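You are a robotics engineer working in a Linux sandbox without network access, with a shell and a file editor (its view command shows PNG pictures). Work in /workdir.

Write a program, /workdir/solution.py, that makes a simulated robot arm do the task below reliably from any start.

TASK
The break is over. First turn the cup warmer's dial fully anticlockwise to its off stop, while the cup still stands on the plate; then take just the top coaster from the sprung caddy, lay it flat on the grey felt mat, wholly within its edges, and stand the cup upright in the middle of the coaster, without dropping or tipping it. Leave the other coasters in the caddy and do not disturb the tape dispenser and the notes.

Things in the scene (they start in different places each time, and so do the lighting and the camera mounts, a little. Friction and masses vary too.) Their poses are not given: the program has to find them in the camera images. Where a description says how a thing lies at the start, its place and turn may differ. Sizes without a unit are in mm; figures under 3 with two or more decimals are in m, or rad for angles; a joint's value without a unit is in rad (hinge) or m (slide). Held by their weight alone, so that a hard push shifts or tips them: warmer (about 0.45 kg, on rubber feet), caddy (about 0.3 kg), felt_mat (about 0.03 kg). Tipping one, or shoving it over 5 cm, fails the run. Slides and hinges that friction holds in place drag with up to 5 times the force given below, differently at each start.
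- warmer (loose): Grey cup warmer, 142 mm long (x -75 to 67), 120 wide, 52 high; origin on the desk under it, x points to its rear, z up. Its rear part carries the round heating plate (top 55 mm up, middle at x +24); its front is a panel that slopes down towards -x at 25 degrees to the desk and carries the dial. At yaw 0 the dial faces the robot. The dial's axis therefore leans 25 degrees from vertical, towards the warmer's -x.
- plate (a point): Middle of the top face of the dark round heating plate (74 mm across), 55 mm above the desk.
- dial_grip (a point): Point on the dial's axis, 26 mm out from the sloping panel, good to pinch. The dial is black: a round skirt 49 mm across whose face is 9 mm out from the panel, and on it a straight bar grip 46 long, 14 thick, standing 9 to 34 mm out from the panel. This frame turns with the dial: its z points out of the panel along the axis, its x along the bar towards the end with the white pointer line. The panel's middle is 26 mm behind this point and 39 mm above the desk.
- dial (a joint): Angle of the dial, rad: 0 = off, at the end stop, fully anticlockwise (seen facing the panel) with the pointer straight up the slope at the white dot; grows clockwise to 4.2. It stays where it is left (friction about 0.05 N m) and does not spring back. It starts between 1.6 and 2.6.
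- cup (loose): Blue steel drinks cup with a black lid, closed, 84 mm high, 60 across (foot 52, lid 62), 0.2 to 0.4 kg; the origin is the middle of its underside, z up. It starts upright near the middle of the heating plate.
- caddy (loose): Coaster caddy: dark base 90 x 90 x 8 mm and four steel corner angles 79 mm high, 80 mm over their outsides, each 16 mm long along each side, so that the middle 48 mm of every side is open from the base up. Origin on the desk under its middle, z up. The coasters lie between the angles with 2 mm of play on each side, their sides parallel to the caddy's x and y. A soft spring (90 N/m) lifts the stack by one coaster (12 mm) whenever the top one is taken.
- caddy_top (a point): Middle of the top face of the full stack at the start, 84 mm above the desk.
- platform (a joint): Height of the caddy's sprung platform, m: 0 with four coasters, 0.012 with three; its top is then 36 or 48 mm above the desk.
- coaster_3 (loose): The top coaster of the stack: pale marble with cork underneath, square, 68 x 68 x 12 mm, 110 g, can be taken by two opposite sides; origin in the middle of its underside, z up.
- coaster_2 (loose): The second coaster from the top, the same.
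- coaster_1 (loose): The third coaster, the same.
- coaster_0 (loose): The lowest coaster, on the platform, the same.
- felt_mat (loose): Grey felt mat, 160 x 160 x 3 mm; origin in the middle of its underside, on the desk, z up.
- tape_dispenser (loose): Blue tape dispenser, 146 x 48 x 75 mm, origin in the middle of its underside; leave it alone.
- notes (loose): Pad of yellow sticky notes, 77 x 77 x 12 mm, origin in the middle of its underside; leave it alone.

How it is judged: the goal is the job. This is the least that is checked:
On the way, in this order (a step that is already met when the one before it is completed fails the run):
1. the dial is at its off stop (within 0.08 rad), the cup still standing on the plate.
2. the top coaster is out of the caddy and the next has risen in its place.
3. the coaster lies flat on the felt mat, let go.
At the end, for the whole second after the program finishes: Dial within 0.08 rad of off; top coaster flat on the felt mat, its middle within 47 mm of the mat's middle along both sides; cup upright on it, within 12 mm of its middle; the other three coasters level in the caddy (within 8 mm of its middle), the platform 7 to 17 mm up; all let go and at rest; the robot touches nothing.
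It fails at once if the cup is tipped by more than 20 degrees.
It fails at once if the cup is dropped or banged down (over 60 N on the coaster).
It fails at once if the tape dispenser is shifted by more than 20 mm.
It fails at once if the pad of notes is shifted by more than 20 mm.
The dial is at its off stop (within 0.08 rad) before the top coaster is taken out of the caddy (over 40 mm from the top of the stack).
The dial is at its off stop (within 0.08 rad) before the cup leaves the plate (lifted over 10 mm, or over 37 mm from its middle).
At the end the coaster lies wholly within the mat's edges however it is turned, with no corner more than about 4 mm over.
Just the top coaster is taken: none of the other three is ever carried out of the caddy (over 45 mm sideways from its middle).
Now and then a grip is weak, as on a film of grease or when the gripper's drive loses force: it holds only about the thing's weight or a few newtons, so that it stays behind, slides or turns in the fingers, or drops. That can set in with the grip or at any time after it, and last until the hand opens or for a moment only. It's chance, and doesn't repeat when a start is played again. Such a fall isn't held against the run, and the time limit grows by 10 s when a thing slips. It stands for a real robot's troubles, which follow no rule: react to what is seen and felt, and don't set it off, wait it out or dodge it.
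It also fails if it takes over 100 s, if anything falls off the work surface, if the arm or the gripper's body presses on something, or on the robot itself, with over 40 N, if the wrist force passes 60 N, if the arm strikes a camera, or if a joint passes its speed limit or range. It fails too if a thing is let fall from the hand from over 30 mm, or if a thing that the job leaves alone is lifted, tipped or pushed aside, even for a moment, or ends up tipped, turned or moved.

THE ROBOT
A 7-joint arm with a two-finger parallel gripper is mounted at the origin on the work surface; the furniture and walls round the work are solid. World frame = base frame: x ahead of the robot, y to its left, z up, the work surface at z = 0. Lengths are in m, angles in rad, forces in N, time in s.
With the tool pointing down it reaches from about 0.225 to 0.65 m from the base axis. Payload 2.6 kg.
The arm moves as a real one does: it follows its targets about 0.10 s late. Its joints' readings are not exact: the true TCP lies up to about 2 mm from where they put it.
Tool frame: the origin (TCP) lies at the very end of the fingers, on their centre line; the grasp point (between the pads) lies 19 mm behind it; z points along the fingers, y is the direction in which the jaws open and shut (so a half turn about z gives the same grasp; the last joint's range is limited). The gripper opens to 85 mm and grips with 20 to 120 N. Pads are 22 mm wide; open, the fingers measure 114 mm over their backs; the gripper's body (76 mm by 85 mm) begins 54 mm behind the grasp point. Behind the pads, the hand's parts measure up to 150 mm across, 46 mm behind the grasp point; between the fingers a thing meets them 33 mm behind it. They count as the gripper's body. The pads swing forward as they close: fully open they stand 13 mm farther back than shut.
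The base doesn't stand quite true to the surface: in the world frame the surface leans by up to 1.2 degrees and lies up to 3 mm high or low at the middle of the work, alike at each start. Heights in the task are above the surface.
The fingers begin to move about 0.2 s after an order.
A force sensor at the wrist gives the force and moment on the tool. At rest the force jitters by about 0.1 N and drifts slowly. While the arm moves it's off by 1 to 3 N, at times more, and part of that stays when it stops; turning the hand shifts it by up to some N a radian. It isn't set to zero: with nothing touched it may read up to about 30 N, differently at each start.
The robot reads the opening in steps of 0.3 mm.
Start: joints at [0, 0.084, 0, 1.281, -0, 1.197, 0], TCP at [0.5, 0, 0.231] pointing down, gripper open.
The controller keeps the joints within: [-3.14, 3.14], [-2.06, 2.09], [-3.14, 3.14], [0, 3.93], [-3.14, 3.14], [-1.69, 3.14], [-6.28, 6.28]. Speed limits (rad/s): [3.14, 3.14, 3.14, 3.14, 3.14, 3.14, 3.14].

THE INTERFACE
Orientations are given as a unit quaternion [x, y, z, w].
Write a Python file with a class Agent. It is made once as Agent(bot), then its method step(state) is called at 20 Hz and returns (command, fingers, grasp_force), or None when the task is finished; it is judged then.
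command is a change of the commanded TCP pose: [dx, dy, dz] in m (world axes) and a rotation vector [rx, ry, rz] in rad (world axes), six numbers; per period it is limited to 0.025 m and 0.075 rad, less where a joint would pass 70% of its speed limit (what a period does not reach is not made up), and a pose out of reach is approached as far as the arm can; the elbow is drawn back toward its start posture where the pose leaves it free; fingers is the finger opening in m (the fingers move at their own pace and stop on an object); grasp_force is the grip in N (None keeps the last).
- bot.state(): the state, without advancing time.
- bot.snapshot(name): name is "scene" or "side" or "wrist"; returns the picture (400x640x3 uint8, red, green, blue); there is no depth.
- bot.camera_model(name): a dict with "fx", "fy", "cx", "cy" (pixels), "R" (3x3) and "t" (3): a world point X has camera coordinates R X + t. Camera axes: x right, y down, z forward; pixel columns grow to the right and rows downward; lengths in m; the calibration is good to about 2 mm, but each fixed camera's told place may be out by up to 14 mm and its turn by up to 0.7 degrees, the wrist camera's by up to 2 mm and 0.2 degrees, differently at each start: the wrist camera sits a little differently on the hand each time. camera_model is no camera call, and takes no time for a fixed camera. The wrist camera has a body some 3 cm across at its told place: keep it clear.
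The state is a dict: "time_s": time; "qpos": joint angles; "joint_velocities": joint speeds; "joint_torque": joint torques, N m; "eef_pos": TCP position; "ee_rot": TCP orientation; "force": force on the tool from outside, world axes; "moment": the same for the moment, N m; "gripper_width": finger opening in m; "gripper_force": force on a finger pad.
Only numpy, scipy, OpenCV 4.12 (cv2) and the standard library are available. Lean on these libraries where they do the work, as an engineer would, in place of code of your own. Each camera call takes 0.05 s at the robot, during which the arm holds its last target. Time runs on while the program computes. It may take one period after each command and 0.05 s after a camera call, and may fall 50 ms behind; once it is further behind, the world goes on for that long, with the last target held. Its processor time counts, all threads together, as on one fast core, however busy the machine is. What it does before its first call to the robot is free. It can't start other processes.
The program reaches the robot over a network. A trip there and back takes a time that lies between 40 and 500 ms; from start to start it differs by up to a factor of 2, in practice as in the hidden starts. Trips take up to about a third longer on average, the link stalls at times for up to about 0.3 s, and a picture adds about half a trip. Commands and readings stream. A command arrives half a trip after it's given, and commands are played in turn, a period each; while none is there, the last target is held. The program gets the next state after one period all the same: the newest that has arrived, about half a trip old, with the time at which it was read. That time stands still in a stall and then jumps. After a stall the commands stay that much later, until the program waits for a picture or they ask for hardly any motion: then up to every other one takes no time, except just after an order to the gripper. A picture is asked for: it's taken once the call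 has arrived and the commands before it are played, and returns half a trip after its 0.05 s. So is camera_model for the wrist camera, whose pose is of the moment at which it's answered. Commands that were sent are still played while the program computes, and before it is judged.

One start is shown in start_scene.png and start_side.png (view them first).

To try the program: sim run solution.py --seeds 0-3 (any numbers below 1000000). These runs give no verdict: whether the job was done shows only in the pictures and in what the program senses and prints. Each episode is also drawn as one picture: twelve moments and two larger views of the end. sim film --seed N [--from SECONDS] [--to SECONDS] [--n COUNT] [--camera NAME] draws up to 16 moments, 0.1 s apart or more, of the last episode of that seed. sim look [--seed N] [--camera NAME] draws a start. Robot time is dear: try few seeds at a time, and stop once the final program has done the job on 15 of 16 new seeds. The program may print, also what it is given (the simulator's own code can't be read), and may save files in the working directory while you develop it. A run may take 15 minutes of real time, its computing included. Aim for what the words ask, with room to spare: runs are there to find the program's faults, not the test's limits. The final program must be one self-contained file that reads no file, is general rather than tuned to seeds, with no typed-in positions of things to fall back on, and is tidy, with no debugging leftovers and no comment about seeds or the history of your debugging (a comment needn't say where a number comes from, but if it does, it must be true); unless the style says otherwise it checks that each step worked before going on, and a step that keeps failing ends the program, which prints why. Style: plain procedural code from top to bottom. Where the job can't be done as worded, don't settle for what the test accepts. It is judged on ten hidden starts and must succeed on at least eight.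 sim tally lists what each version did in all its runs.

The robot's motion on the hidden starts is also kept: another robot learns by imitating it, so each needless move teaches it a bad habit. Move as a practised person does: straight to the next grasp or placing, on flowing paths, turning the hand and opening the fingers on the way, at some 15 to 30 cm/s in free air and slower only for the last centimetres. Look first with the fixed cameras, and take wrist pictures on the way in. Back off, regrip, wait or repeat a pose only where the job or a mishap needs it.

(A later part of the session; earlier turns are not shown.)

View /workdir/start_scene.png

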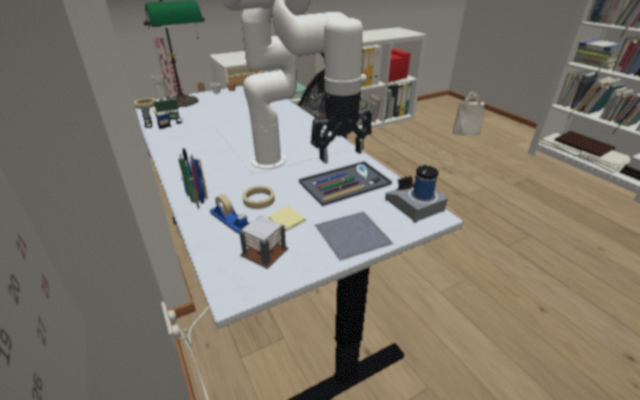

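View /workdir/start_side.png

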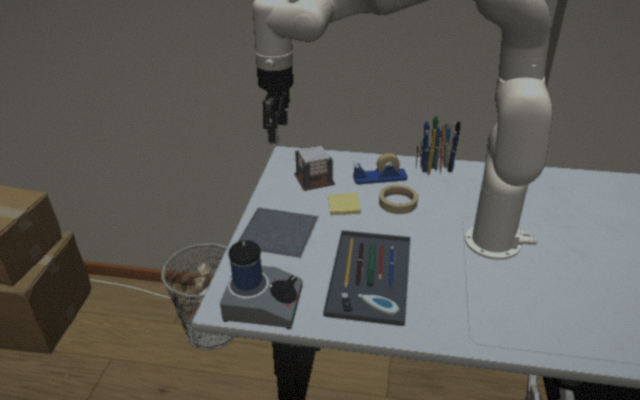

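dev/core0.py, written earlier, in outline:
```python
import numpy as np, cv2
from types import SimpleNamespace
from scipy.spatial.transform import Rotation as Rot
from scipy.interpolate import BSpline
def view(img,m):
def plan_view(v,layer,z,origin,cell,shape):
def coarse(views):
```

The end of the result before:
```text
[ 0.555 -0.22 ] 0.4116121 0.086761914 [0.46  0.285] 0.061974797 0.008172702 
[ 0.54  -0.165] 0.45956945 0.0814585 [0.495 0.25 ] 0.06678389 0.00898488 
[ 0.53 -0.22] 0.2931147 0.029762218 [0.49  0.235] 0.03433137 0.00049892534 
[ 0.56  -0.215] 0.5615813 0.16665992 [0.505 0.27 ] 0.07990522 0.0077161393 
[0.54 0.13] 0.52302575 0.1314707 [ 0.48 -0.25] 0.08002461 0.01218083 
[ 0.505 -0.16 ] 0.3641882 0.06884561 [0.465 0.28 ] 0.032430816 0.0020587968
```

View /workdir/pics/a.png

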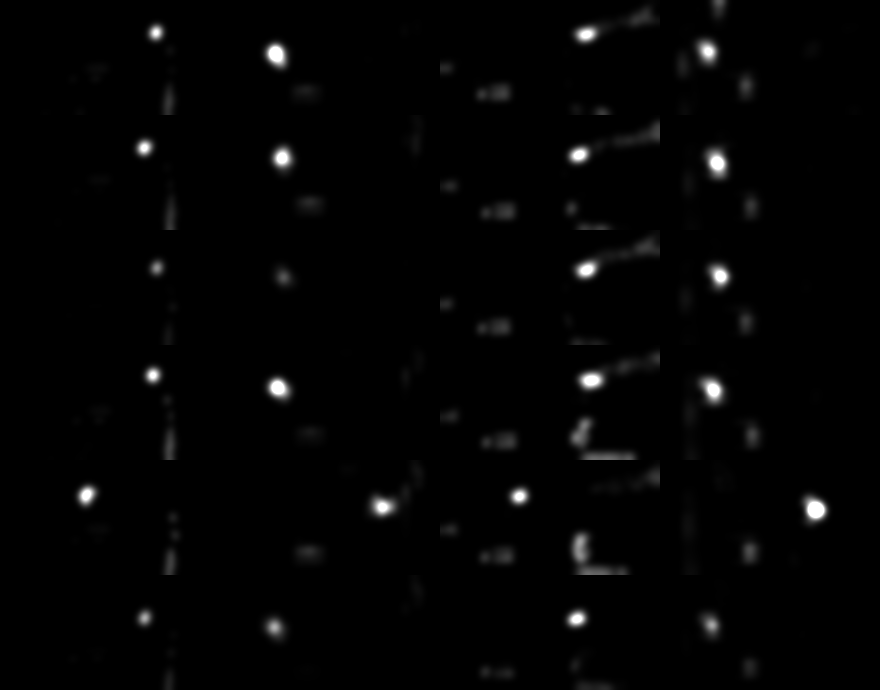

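```bash
cd /workdir; cat dev/core0.py - > dev/probe1.py <<'E'
import pickle,time
def go(a,p,R,f=None):
    p=np.array(p,float);p0=a.pos.copy();R0=a.rot;rv=(R*R0.inv()).as_rotvec()
    T=max(np.linalg.norm(p-p0)/0.25,np.linalg.norm(rv)/1.3)*1.5+0.1;n=int(T/DT)+1
    if f is not None:a.f=f
    for i in range(1,n+5):
        u=min(i/n,1);s=u*u*(3-2*u);q=p0+(p-p0)*s;Q=Rot.from_rotvec(rv*s)*R0
        c=np.r_[q-a.pos,(Q*a.rot.inv()).as_rotvec()];a.pos=q;a.rot=Q
        a.log.append((a.st,q,Q.as_quat()))
        yield c,a.f,30
def snap(a,tag):
    im=a.bot.snapshot('wrist');st=a.bot.state();m=a.bot.camera_model('wrist');st2=a.bot.state()
    a.pics.append(dict(tag=tag,img=im,st=st,m=m,st2=st2))
    print(tag,st['time_s'],(st['eef_pos']-a.pos).round(4),(st2['eef_pos']-a.pos).round(4),(Rot.from_quat(st2['ee_rot'])*a.rot.inv()).as_rotvec().round(4),st['qpos'].round(2),st['force'].round(1),st['moment'].round(2))
def job(a):
    b=a.bot;a.pos=a.st['eef_pos'].copy();a.rot=Rot.from_quat(a.st['ee_rot']);a.f=0.085;a.log=[];a.pics=[]
    vs=[view(b.snapshot(n),b.camera_model(n)) for n in('scene','side')]
    snap(a,'start')
    (cup,cad),_=coarse(vs)
    L=np.radians(25);ax=np.array([-np.sin(L),0,np.cos(L)]);d=np.r_[cup-[0.071,0],0.039]
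    for yaw,s in((-1.0,0.13),(-2.2,0.085),(0,0.085)):
        yield from go(a,d+ax*s,hand(yaw,L),0.04);snap(a,'dial')
    yield from go(a,np.r_[cup-[0.03,0],0.2],hand(0),0.085);snap(a,'cup')
    yield from go(a,np.r_[cad,0.17],hand(0));snap(a,'caddy')
    yield from go(a,np.r_[cad,0.13],hand(0.5));snap(a,'caddy')
    pickle.dump(dict(views=[vars(v) for v in vs],pics=a.pics,log=a.log,cup=cup,cad=cad),open('/workdir/data/p1_%d.pkl'%int(time.time()*1000),'wb'))
class Agent:
    def __init__(s,bot): s.a=SimpleNamespace(bot=bot);s.j=job(s.a)
    def step(s,st): s.a.st=st;return next(s.j,None)
E
sim run dev/probe1.py --seeds 3-6; cat > dev/s1.py <<'E'
import pickle,glob,cv2,numpy as np
D=[pickle.load(open(f,'rb')) for f in sorted(glob.glob('data/p1_*'))]
def grid(ims,c): return np.vstack([np.hstack(ims[i:i+c]) for i in range(0,len(ims),c)])[:,:,::-1]
cv2.imwrite('pics/a.png',grid([p['img'] for d in D for p in d['pics'][1:4]],3))
cv2.imwrite('pics/b.png',grid([p['img'] for d in D for p in d['pics'][4:]],3))
E
python3 dev/s1.py
```

View /workdir/pics/a.png

View /workdir/pics/b.png

```text
seed 3: ran (15.99 s)
  peaks (forces smoothed over 0.04 s; joint_speed as a share of its limit): {'wrist_N': 1.26, 'joint_speed': 0.51}
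  printed:
    start 0.65 [ 0. -0.  0.] [ 0. -0.  0.] [-0. -0. -0.] [-0.    0.08 -0.    1.28 -0.    1.2  -0.  ] [1.9 0.  0.1] [ 0.01 -0.02  0.01]
    [ 0.56  -0.215] 0.5615813 0.16665992 [0.505 0.27 ] 0.07990522 0.0077161393 
    dial 2.8083 [-0. -0. -0.] [-0. -0. -0.] [-0.      0.     -0.0001] [-0.29 -0.12 -0.22  0.68  0.43  0.45  0.13] [ 2.1 -0.   0.1] [0.01 0.18 0.02]
    dial 4.9 [ 0.  0. -0.] [-0. -0. -0.] [0. 0. 0.] [-0.38  0.02 -0.09  0.71  0.59  0.35  1.21] [ 1.7 -0.2  0.2] [0.02 0.18 0.01]
    dial 8.1333 [-0. -0. -0.] [-0. -0.  0.] [-0. -0. -0.] [-0.47  0.02  0.    0.71  0.59  0.35 -0.99] [ 1.9 -0.1  0.2] [0.01 0.17 0.01]
    cup 9.5417 [ 0.0001  0.     -0.0001] [ 0.     -0.     -0.0001] [ 0.      0.0001 -0.    ] [-0.38  0.35 -0.01  1.54  0.    1.19 -0.39] [ 1.9 -0.1 -0. ] [-0.01 -0.02 -0.  ]
    caddy 13.2083 [-0.      0.0001 -0.    ] [-0.  0. -0.] [-0.      0.      0.0001] [ 0.35  0.37  0.17  1.49 -0.07  1.12  0.54] [ 1.9 -0.   0.1] [-0.   -0.03 -0.  ]
    caddy 14.5 [-0.     -0.     -0.0001] [-0.  0. -0.] [-0.     -0.      0.0001] [ 0.34  0.41  0.17  1.43 -0.08  1.02  0.04] [ 1.9 -0.   0. ] [-0.   -0.03 -0.  ]
seed 4: ran (15.63 s)
  peaks (forces smoothed over 0.04 s; joint_speed as a share of its limit): {'wrist_N': 1.27, 'joint_speed': 0.49}
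  printed:
    start 0.6333 [-0. -0. -0.] [-0. -0. -0.] [ 0.  0. -0.] [-0.    0.08 -0.    1.28 -0.    1.2  -0.  ] [-5.1 -0.5 -1.4] [-0.    0.14 -0.03]
    [ 0.505 -0.16 ] 0.3641882 0.06884561 [0.465 0.28 ] 0.032430816 0.0020587968 
    dial 2.625 [-0. -0. -0.] [-0. -0.  0.] [-0.     -0.     -0.0001] [-0.26 -0.39 -0.2   0.42  0.28  0.43  0.31] [-5.   0.  -1.6] [0.   0.37 0.02]
    dial 4.9083 [-0. -0. -0.] [-0. -0. -0.] [0. 0. 0.] [-0.36 -0.21 -0.03  0.45  0.56  0.3   1.3 ] [-4.7  0.  -1.6] [0.01 0.36 0.05]
    dial 8.125 [0. 0. 0.] [-0. -0.  0.] [ 0.      0.     -0.0001] [-0.06 -0.23 -0.35  0.43  0.37  0.27 -0.77] [-5.  -0.3 -1.5] [ 0.    0.36 -0.03]
    cup 9.5167 [ 0.0001  0.     -0.0001] [ 0. -0. -0.] [-0.      0.0001  0.    ] [-0.2   0.11 -0.13  1.22  0.02  1.11 -0.34] [-4.9 -0.5 -1.5] [-0.01  0.14 -0.03]
    caddy 12.85 [-0.  0. -0.] [-0.  0. -0.] [-0.      0.      0.0001] [ 0.38  0.27  0.18  1.34 -0.05  1.08  0.58] [-5.1 -0.6 -1.4] [-0.01  0.14 -0.04]
    caddy 14.15 [-0.     -0.     -0.0001] [-0.  0. -0.] [-0.  0.  0.] [ 0.39  0.32  0.17  1.29 -0.06  0.97  0.09] [-4.8 -0.5 -1.3] [-0.    0.14 -0.04]
seed 5: ran (14.77 s)
  peaks (forces smoothed over 0.04 s; joint_speed as a share of its limit): {'wrist_N': 1.22, 'joint_speed': 0.52}
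  printed:
    start 0.5667 [ 0. -0.  0.] [ 0. -0.  0.] [-0. -0. -0.] [ 0.    0.08 -0.    1.28  0.    1.2  -0.  ] [ 0.9 -5.  -1.1] [-0.34 -0.08  0.09]
    [0.54 0.13] 0.52302575 0.1314707 [ 0.48 -0.25] 0.08002461 0.01218083 
    dial 2.55 [-0. -0. -0.] [-0. -0.  0.] [-0.      0.      0.0001] [ 0.02 -0.33  0.34  0.47 -0.12  0.37  1.46] [ 1.1 -5.2 -0.9] [-0.28  0.18 -0.25]
    dial 4.625 [ 0.     -0.0001 -0.    ] [ 0. -0. -0.] [-0.      0.      0.0001] [-0.2  -0.16  0.51  0.49 -0.25  0.23  2.76] [ 1.2 -5.3 -0.7] [-0.19  0.2  -0.33]
    dial 7.8167 [-0.  0.  0.] [-0. -0.  0.] [-0.  0. -0.] [ 0.23 -0.14  0.06  0.5  -0.47  0.25  0.72] [ 0.8 -5.1 -1.1] [-0.37  0.15 -0.05]
    cup 9.1333 [ 0.0002 -0.     -0.0001] [ 0. -0. -0.] [-0.      0.0001 -0.    ] [ 0.28  0.19 -0.03  1.33  0.01  1.13  0.25] [ 1.1 -4.8 -1. ] [-0.34 -0.08  0.09]
    caddy 12.0833 [-0.     -0.0001 -0.    ] [-0. -0. -0.] [ 0.      0.     -0.0001] [-0.31  0.27 -0.19  1.34  0.06  1.07 -0.52] [ 1.1 -4.9 -1. ] [-0.34 -0.09  0.07]
    caddy 13.2917 [-0.      0.     -0.0001] [-0. -0. -0.] [ 0.      0.     -0.0001] [-0.4   0.31 -0.09  1.28  0.03  0.97 -1.  ] [ 0.9 -5.2 -0.9] [-0.34 -0.1   0.17]
seed 6: ran (16.71 s)
  peaks (forces smoothed over 0.04 s; joint_speed as a share of its limit): {'wrist_N': 1.26, 'joint_speed': 0.53}
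  printed:
    start 0.575 [ 0.  0. -0.] [0. 0. 0.] [ 0. -0.  0.] [-0.    0.08 -0.    1.28 -0.    1.2  -0.  ] [-2.2  5.8  0.7] [ 0.15  0.08 -0.19]
    [0.505 0.25 ] 0.4548073 0.11036268 [ 0.5  -0.28] 0.050771322 0.005386034 
    dial 3.2083 [ 0.  0. -0.] [-0.  0. -0.] [-0.      0.      0.0001] [ 0.16 -0.23  0.51  0.6  -0.34  0.48  1.95] [-1.9  5.3  1. ] [ 0.24  0.3  -0.1 ]
    dial 5.25 [ 0. -0. -0.] [-0.  0. -0.] [-0.  0.  0.] [ 0.17 -0.07  0.44  0.63 -0.6   0.39  3.34] [-2.3  4.9  0.8] [0.2  0.26 0.1 ]
    dial 8.4667 [ 0. -0. -0.] [ 0.  0. -0.] [ 0.  0. -0.] [ 0.48 -0.06  0.12  0.63 -0.64  0.4   1.17] [-2.4  5.7  0.7] [ 0.19  0.28 -0.1 ]
    cup 9.8083 [ 0.0002 -0.     -0.0001] [ 0.  0. -0.] [-0.      0.0001 -0.    ] [ 0.46  0.23  0.03  1.37 -0.01  1.15  0.49] [-2.3  5.7  0.8] [ 0.14  0.08 -0.19]
    caddy 13.7833 [-0.     -0.0001 -0.    ] [-0. -0. -0.] [ 0.      0.     -0.0001] [-0.34  0.38 -0.2   1.49  0.08  1.12 -0.56] [-2.3  5.7  0.8] [ 0.16  0.08 -0.19]
    caddy 15.25 [-0.  0. -0.] [-0. -0. -0.] [ 0.  0. -0.] [-0.44  0.41 -0.08  1.43  0.04  1.02 -1.03] [-2.4  5.7  0.8] [ 0.14  0.08 -0.13]
seed 3 drawn, picture: /workdir/pics/film_10_3.png
seed 4 drawn, picture: /workdir/pics/film_10_4.png
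seed 5 drawn, picture: /workdir/pics/film_10_5.png
seed 6 drawn, picture: /workdir/pics/film_10_6.png
4 run
```

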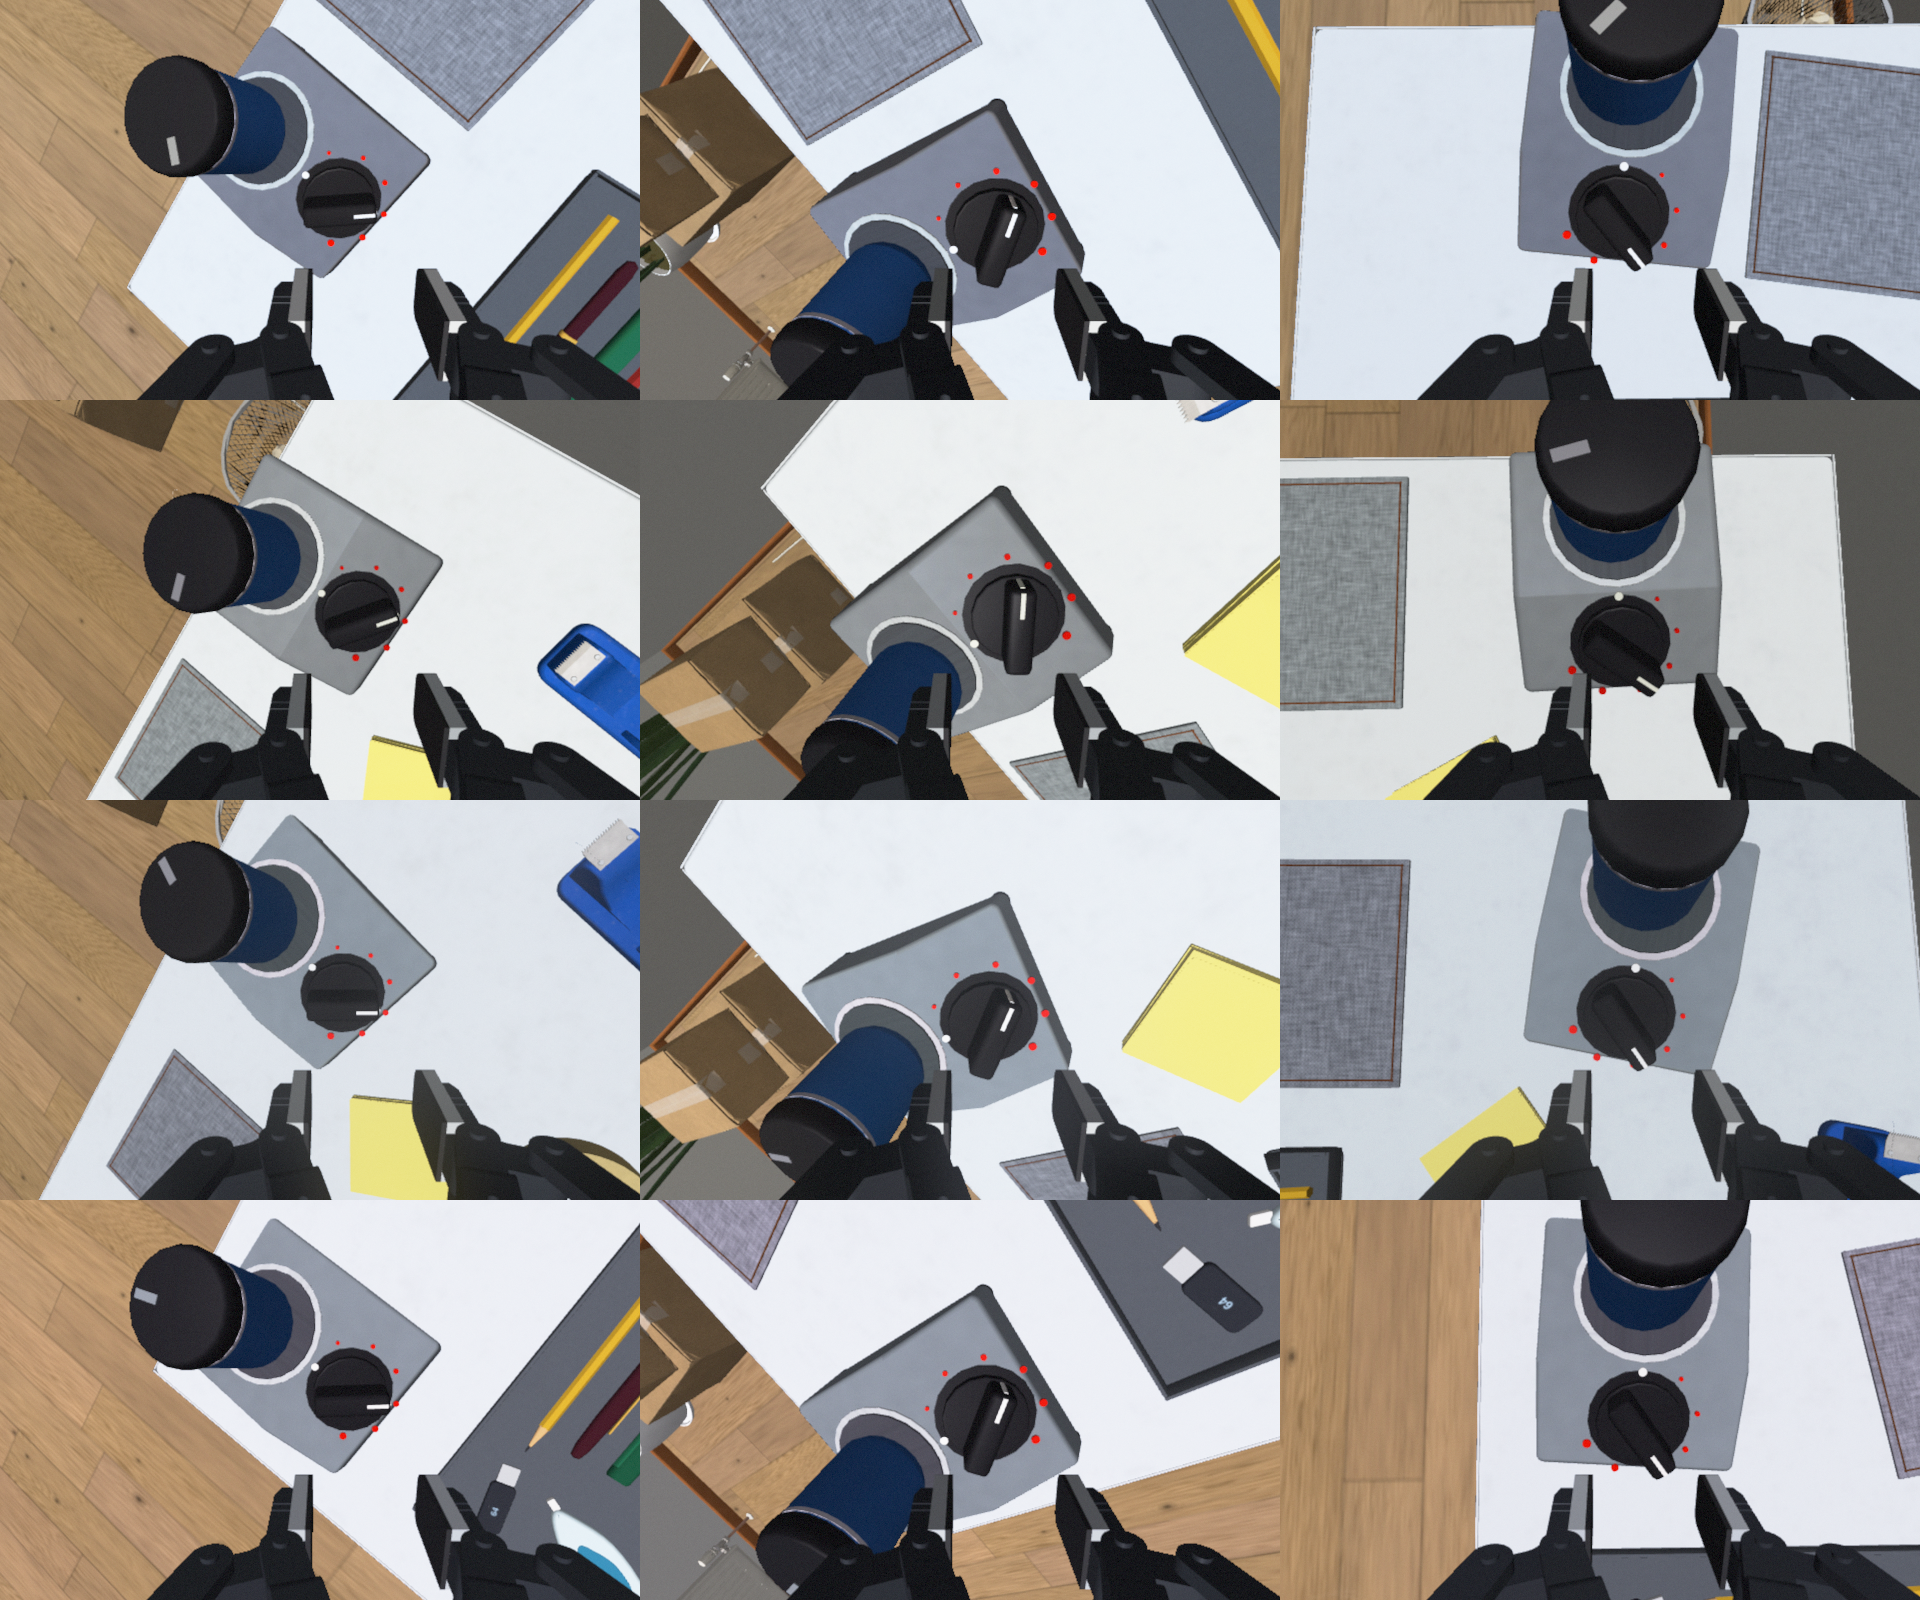

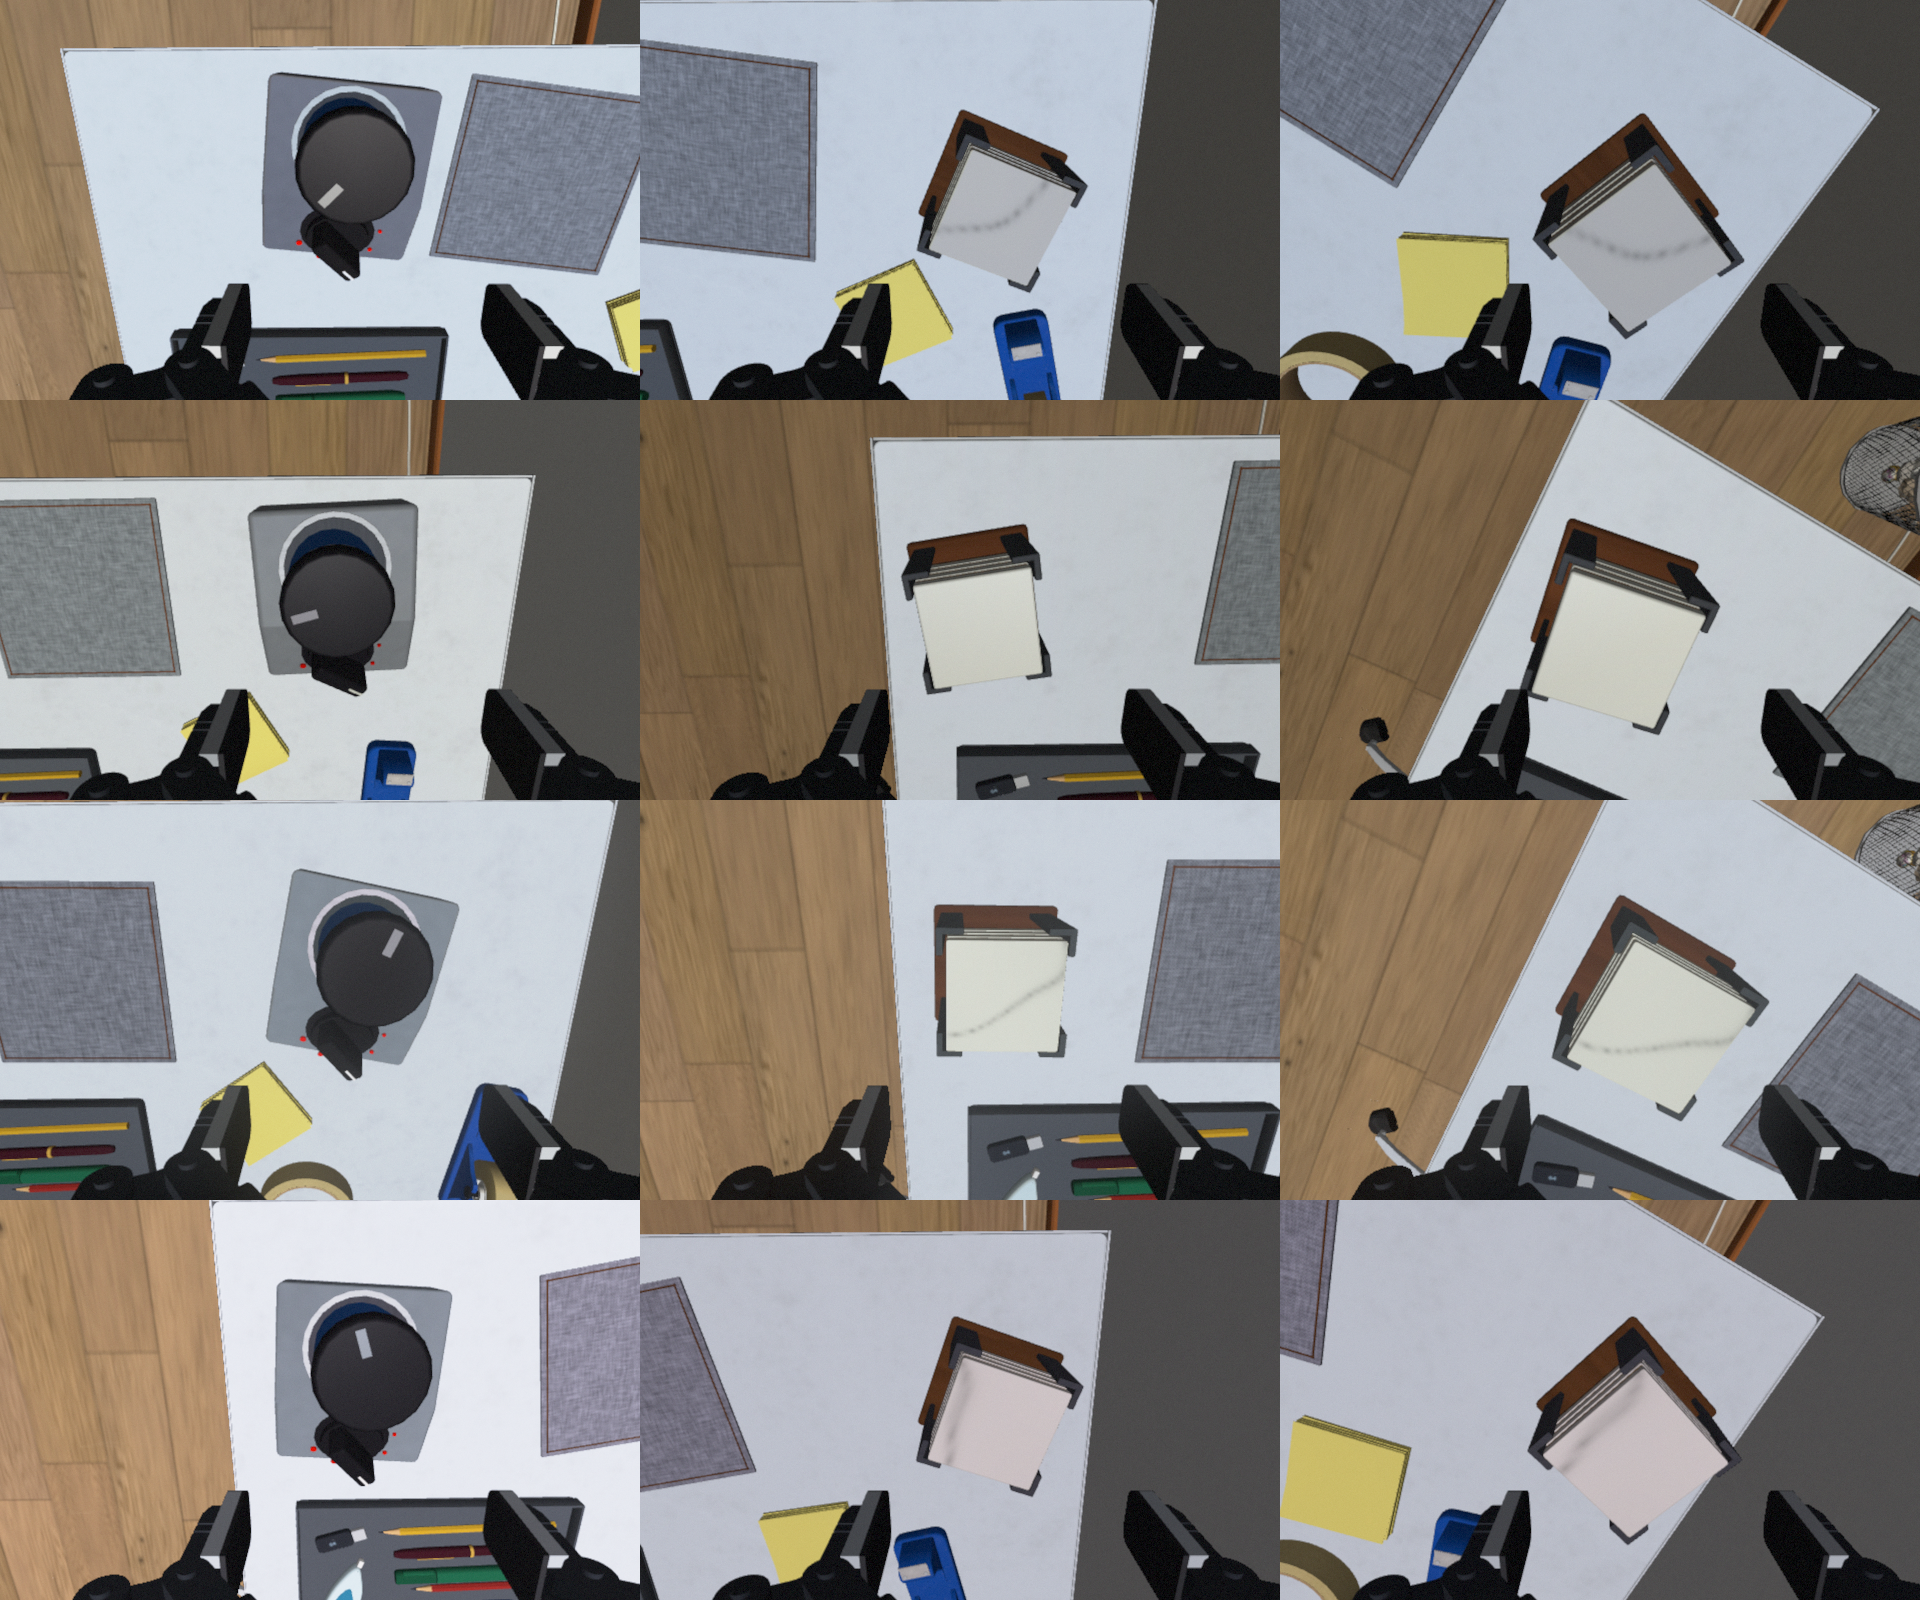

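```bash
cd /workdir; cat > dev/t1.py <<'E'
import sys;sys.path.insert(0,'dev')
from core0 import *
import pickle,glob
np.set_printoptions(precision=4,suppress=True,linewidth=150)
D0=[pickle.load(open(f,'rb')) for f in sorted(glob.glob('data/p0_*'))]
D=[pickle.load(open(f,'rb')) for f in sorted(glob.glob('data/p1_*'))]
for p in D[0]['pics']:
    R=Rot.from_quat(p['st2']['ee_rot']).as_matrix();m=p['m'];c=-np.array(m['R']).T@m['t']
    print(R.T@(c-p['st2']['eef_pos']),Rot.from_matrix(R.T@np.array(m['R']).T).as_rotvec(),p['st']['gripper_width'])
ims=[d['wrist'] for d in D0]+[d['pics'][k]['img'] for d in D for k in(0,4)]
rows=[]
for im in ims:
    rows.append(np.hstack([cv2.resize(im[335:385,x:x+60],None,fx=5,fy=5,interpolation=cv2.INTER_NEAREST) for x in(180,520)]))
cv2.imwrite('pics/a.png',np.vstack([np.hstack(rows[i:i+2]) for i in range(0,14,2)])[:,:,::-1])
cv2.imwrite('pics/b.png',np.hstack([cv2.resize(D[1]['pics'][1]['img'][80:290,130:440],None,fx=4,fy=4,interpolation=cv2.INTER_CUBIC),cv2.resize(D[2]['pics'][5]['img'][80:290,270:460],None,fx=4,fy=4,interpolation=cv2.INTER_CUBIC)])[:,:,::-1])
E
python3 dev/t1.py
```

View /workdir/pics/a.png

View /workdir/pics/b.png

```text
[ 0.0846 -0.017  -0.1427] [-0.2611 -0.2616  1.5552] 0.08552599999999999
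[ 0.0845 -0.017  -0.1427] [-0.2611 -0.2615  1.5552] 0.039893
[ 0.0846 -0.017  -0.1427] [-0.2611 -0.2615  1.5552] 0.039893
[ 0.0846 -0.017  -0.1427] [-0.2611 -0.2615  1.5552] 0.039893
[ 0.0846 -0.017  -0.1427] [-0.2611 -0.2616  1.5552] 0.084952
[ 0.0846 -0.017  -0.1427] [-0.2611 -0.2615  1.5551] 0.084952
[ 0.0846 -0.017  -0.1427] [-0.2611 -0.2615  1.5552] 0.084952
```

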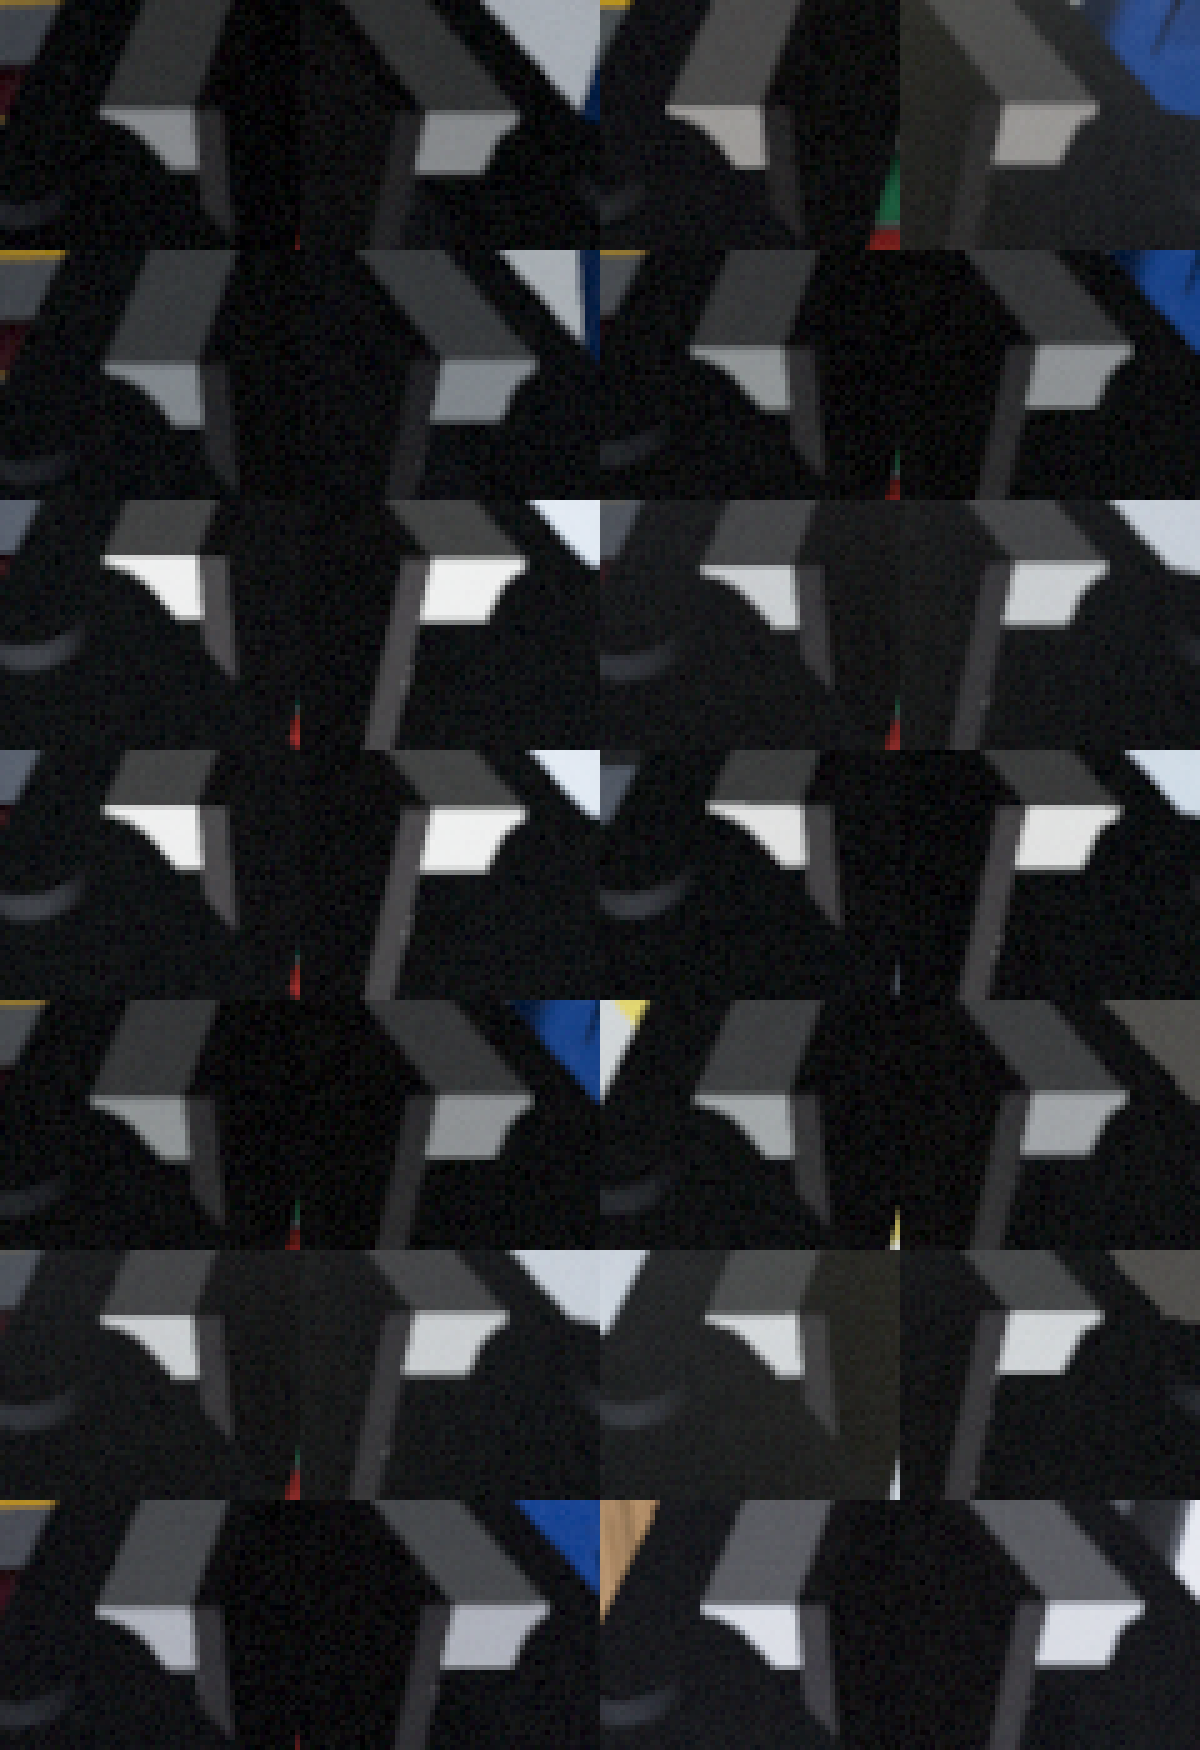

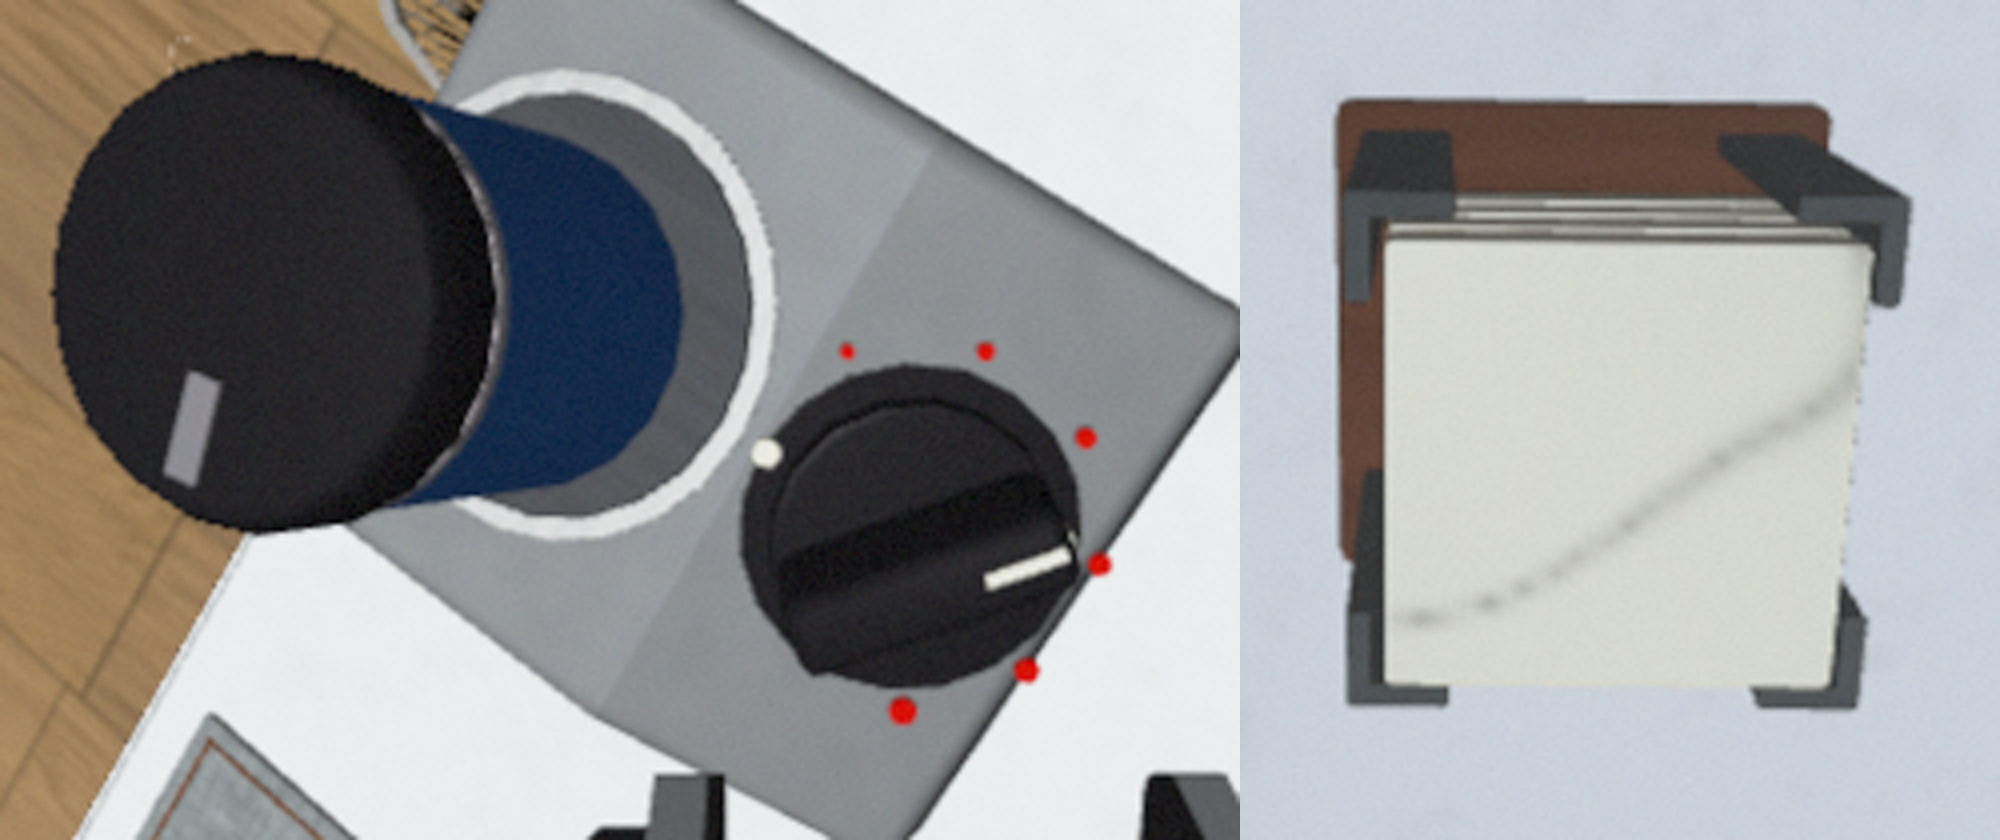

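```bash
cd /workdir; cat > dev/t2.py <<'E'
import sys;sys.path.insert(0,'dev')
from core0 import *
import pickle,glob
from scipy.optimize import least_squares
from scipy import ndimage
np.set_printoptions(precision=4,suppress=True,linewidth=170)
D0=[pickle.load(open(f,'rb')) for f in sorted(glob.glob('data/p0_*'))]
D=[pickle.load(open(f,'rb')) for f in sorted(glob.glob('data/p1_*'))]
p=D[0]['pics'][0];R=Rot.from_quat(p['st2']['ee_rot']).as_matrix();m=p['m'];c=-np.array(m['R']).T@m['t']
C0=R.T@(c-p['st2']['eef_pos']);RC=np.array(m['R'])@R;K=view(0,m).K
def facet(im,u,v):
    g=cv2.cvtColor(im[v-16:v+16,u-18:u+18],cv2.COLOR_RGB2GRAY).astype('f4')
    mean=cv2.blur(g,(7,7));mean[:8]=mean[-8:]=mean[:,:8]=mean[:,-8:]=0
    i=np.unravel_index(mean.argmax(),g.shape);top=mean[i]
    lab,_=ndimage.label(g>0.72*top)
    y,x=ndimage.center_of_mass(lab==lab[i]);return np.array([u-18+x,v-16+y]),(lab==lab[i]).sum()
def ray(uv): return RC.T@np.linalg.solve(K,np.r_[uv,1])
mids=[]
for im in [d['wrist'] for d in D0]+[d['pics'][0]['img'] for d in D]:
    (a,na),(b,nb)=facet(im,214,360),facet(im,552,361);ra,rb=ray(a),ray(b)
    z=-0.0505-C0[2];A=C0+ra/ra[2]*z;B=C0+rb/rb[2]*z
    print(a,b,na,nb,A*1000,B*1000,(B-A)[1]*1000);mids.append(np.r_[A,B])
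print(np.mean(mids[:6]+mids[-1:],0))
def dots(im):
    f=im.astype('f4');red=f[...,0]-np.maximum(f[...,1],f[...,2])
    n,lab,st,ce=cv2.connectedComponentsWithStats((red>70).astype('u1'))
    return [np.array(ndimage.center_of_mass(np.clip(red,0,None)*cv2.dilate((lab==i).astype('u1'),np.ones((3,3)))))[::-1] for i in range(1,n) if 3<st[i,4]<100]
man=[[(305,175),(363,216)],[(321,193),(386,223)],[(312,167),(366,213)],[(314,167),(377,207)]]
man2=[[(313,250),(372,225)],[(334,243),(383,205)],[(306,238),(367,219)],[(304,241),(362,210)]]
man3=[[(344,166),(355,257)],[(338,196),(366,284)],[(355,168),(359,257)],[(362,172),(376,264)]]
def white(im,uv):
    u,v=uv;g=im[v-16:v+17,u-16:u+17].min(2).astype('f4');lab,_=ndimage.label(g>0.85*g[14:19,14:19].max());y,x=ndimage.center_of_mass(lab==lab[16,16]);return np.array([u-16+x,v-16+y])
for di,d in enumerate(D):
    vs=[view(p['img'],p['m']) for p in d['pics'][1:4]]
    P=[v.K@np.c_[v.R,v.t] for v in vs]
    def proj(i,X): q=P[i]@np.r_[X,1];return q[:2]/q[2]
    ds=[dots(v.img) for v in vs]
    obs=[]
    W=[white(v.img,mm[di][0]) for v,mm in zip(vs,(man,man2,man3))];PT=[white(v.img,mm[di][1]) for v,mm in zip(vs,(man,man2,man3))]
    od=[]
    for i in(0,1):
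        ce=np.mean([x for x in ds[i] if np.linalg.norm(x-W[i])<130],0);a0=np.arctan2(*(W[i]-ce)[::-1])
        od.append(sorted([x for x in ds[i] if np.linalg.norm(x-W[i])<130],key=lambda x:(np.arctan2(*(x-ce)[::-1])-a0)%(2*np.pi)))
    obs=[[(0,a),(1,b)] for a,b in zip(*od)]+[list(enumerate(W)),list(enumerate(PT))]
    def pr(i,X,dc):
        Rt=Rot.from_quat(d['pics'][1+i]['st2']['ee_rot']);return proj(i,X-Rt.apply([dc[0],dc[1],0]))
    f=lambda x:np.concatenate([pr(i,x[2+3*k:5+3*k],x[:2])-uv for k,o in enumerate(obs) for i,uv in o])
    r=least_squares(f,np.r_[0,0,np.tile(np.r_[d['cup']-[.07,0],.04],8)]);X=r.x[2:].reshape(-1,3)
    print('cam',r.x[:2]*1000,'res',np.abs(r.fun).max())
    n=np.linalg.svd(X[:6]-X[:6].mean(0))[2][2];n*=np.sign(n[2])
    cc=least_squares(lambda c:np.r_[np.linalg.norm(X[:6]-c[:3],axis=1)-c[3],(X[:6].mean(0)-c[:3])@n],np.r_[X.mean(0),.03]).x
    e1=X[6]-cc[:3];e1-=n*(e1@n);e1/=np.linalg.norm(e1);e2=np.cross(n,e1);L=(X-cc[:3])@np.c_[e1,e2,n]
    print(cc,np.degrees(np.arccos(n[2])),np.arctan2(-n[1],-n[0]),np.arctan2(e1[1],e1[0]),d['cup']);print(np.c_[np.hypot(L[:,0],L[:,1])*1000,-np.arctan2(L[:,1],L[:,0])%(2*np.pi),L[:,2]*1000].T)
E
python3 dev/t2.py
```

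```text
[212.264 361.104] [551.4971 362.7193] 125 171 [  8.1526 -46.675  -50.5   ] [  7.6127  45.9503 -50.5   ] 92.62529263136176
[205.9767 360.4496] [547.0718 361.0552] 129 181 [  8.3696 -48.3704 -50.5   ] [  8.1654  44.6424 -50.5   ] 93.01282667230218
[213.1339 362.189 ] [554.9895 362.1684] 127 190 [  7.7923 -46.4687 -50.5   ] [  7.7958  46.87   -50.5   ] 93.33870485092872
[210.7213 359.1557] [553.9895 359.1684] 122 190 [  8.7977 -47.0392 -50.5   ] [  8.7899  46.413  -50.5   ] 93.45221294898165
[213.1314 350.4161] [552.6703 352.0703] 137 185 [ 11.6617 -46.1367 -50.5   ] [ 11.1192  45.6251 -50.5   ] 91.7618257231718
[212.3386 352.2205] [548.9153 353.0395] 127 177 [ 11.0743 -46.4016 -50.5   ] [ 10.803   44.6673 -50.5   ] 91.0689708317895
[213.1314 350.4161] [552.6703 352.0703] 137 185 [ 11.6617 -46.1367 -50.5   ] [ 11.1192  45.6251 -50.5   ] 91.7618257231718
[210.7213 359.1557] [553.9895 359.1684] 122 190 [  8.7977 -47.0392 -50.5   ] [  8.7899  46.413  -50.5   ] 93.45221294898165
[212.3386 352.2205] [548.9153 353.0395] 127 177 [ 11.0743 -46.4016 -50.5   ] [ 10.803   44.6673 -50.5   ] 91.0689708317895
[211.8872 360.8346] [557.1421 361.1842] 133 190 [  8.2419 -46.77   -50.5   ] [  8.1226  47.3963 -50.5   ] 94.16634471444094
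[ 0.0092 -0.0468 -0.0505  0.0089  0.0459 -0.0505]
cam [-10.5496   2.9438] res 1.515950808879495
[0.4565 0.1359 0.0661 0.0298] 23.140897826068354 -0.14403124803982903 -0.09539990729742553 [0.54 0.13]
[[29.6992 29.7786 29.9594 29.6896 29.6364 29.9186 26.1536 15.3232]
 [ 0.6965  1.4069  2.1     2.7975  3.5052  4.212   6.2832  2.4224]
 [-0.0912 -0.0311  0.2427 -0.136  -0.166   0.1595  0.0548 30.2766]]
cam [-7.8314  3.4804] res 1.6139698911408402
[ 0.4637 -0.2111  0.0614  0.0301] 22.97150774431076 0.0357838740701867 0.06288116335297561 [ 0.56  -0.215]
[[30.102  30.102  30.2577 30.109  30.0139 30.2313 26.6334 14.9266]
 [ 0.7032  1.412   2.1102  2.8043  3.5089  4.2151  0.      2.3513]
 [ 0.0126 -0.0832  0.0964  0.0109 -0.0997  0.0568 -0.7872 29.8979]]
cam [-9.4587  3.5474] res 1.539364725937446
[ 0.4221 -0.159   0.0633  0.0296] 22.713878722089365 -0.24692272604212556 -0.17269102080378543 [ 0.505 -0.16 ]
[[29.526  29.6273 29.8164 29.5236 29.4554 29.7795 26.2381 15.1258]
 [ 0.7141  1.4246  2.1174  2.8138  3.5248  4.2306  6.2832  2.4384]
 [-0.0652 -0.0597  0.2115 -0.0627 -0.208   0.1611 -0.7479 29.3487]]
cam [-9.6759  3.1574] res 1.6789809601410752
[0.4186 0.2456 0.0699 0.0296] 22.829342379375337 -0.09330387570840999 -0.04957625039440039 [0.505 0.25 ]
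[[29.509  29.566  29.7235 29.5224 29.4256 29.7027 26.0384 14.8216]
 [ 0.6961  1.4067  2.1018  2.797   3.5011  4.2093  0.      2.5648]
 [-0.0584  0.0043  0.1305 -0.1071 -0.0519  0.0733  0.0642 27.8872]]
```

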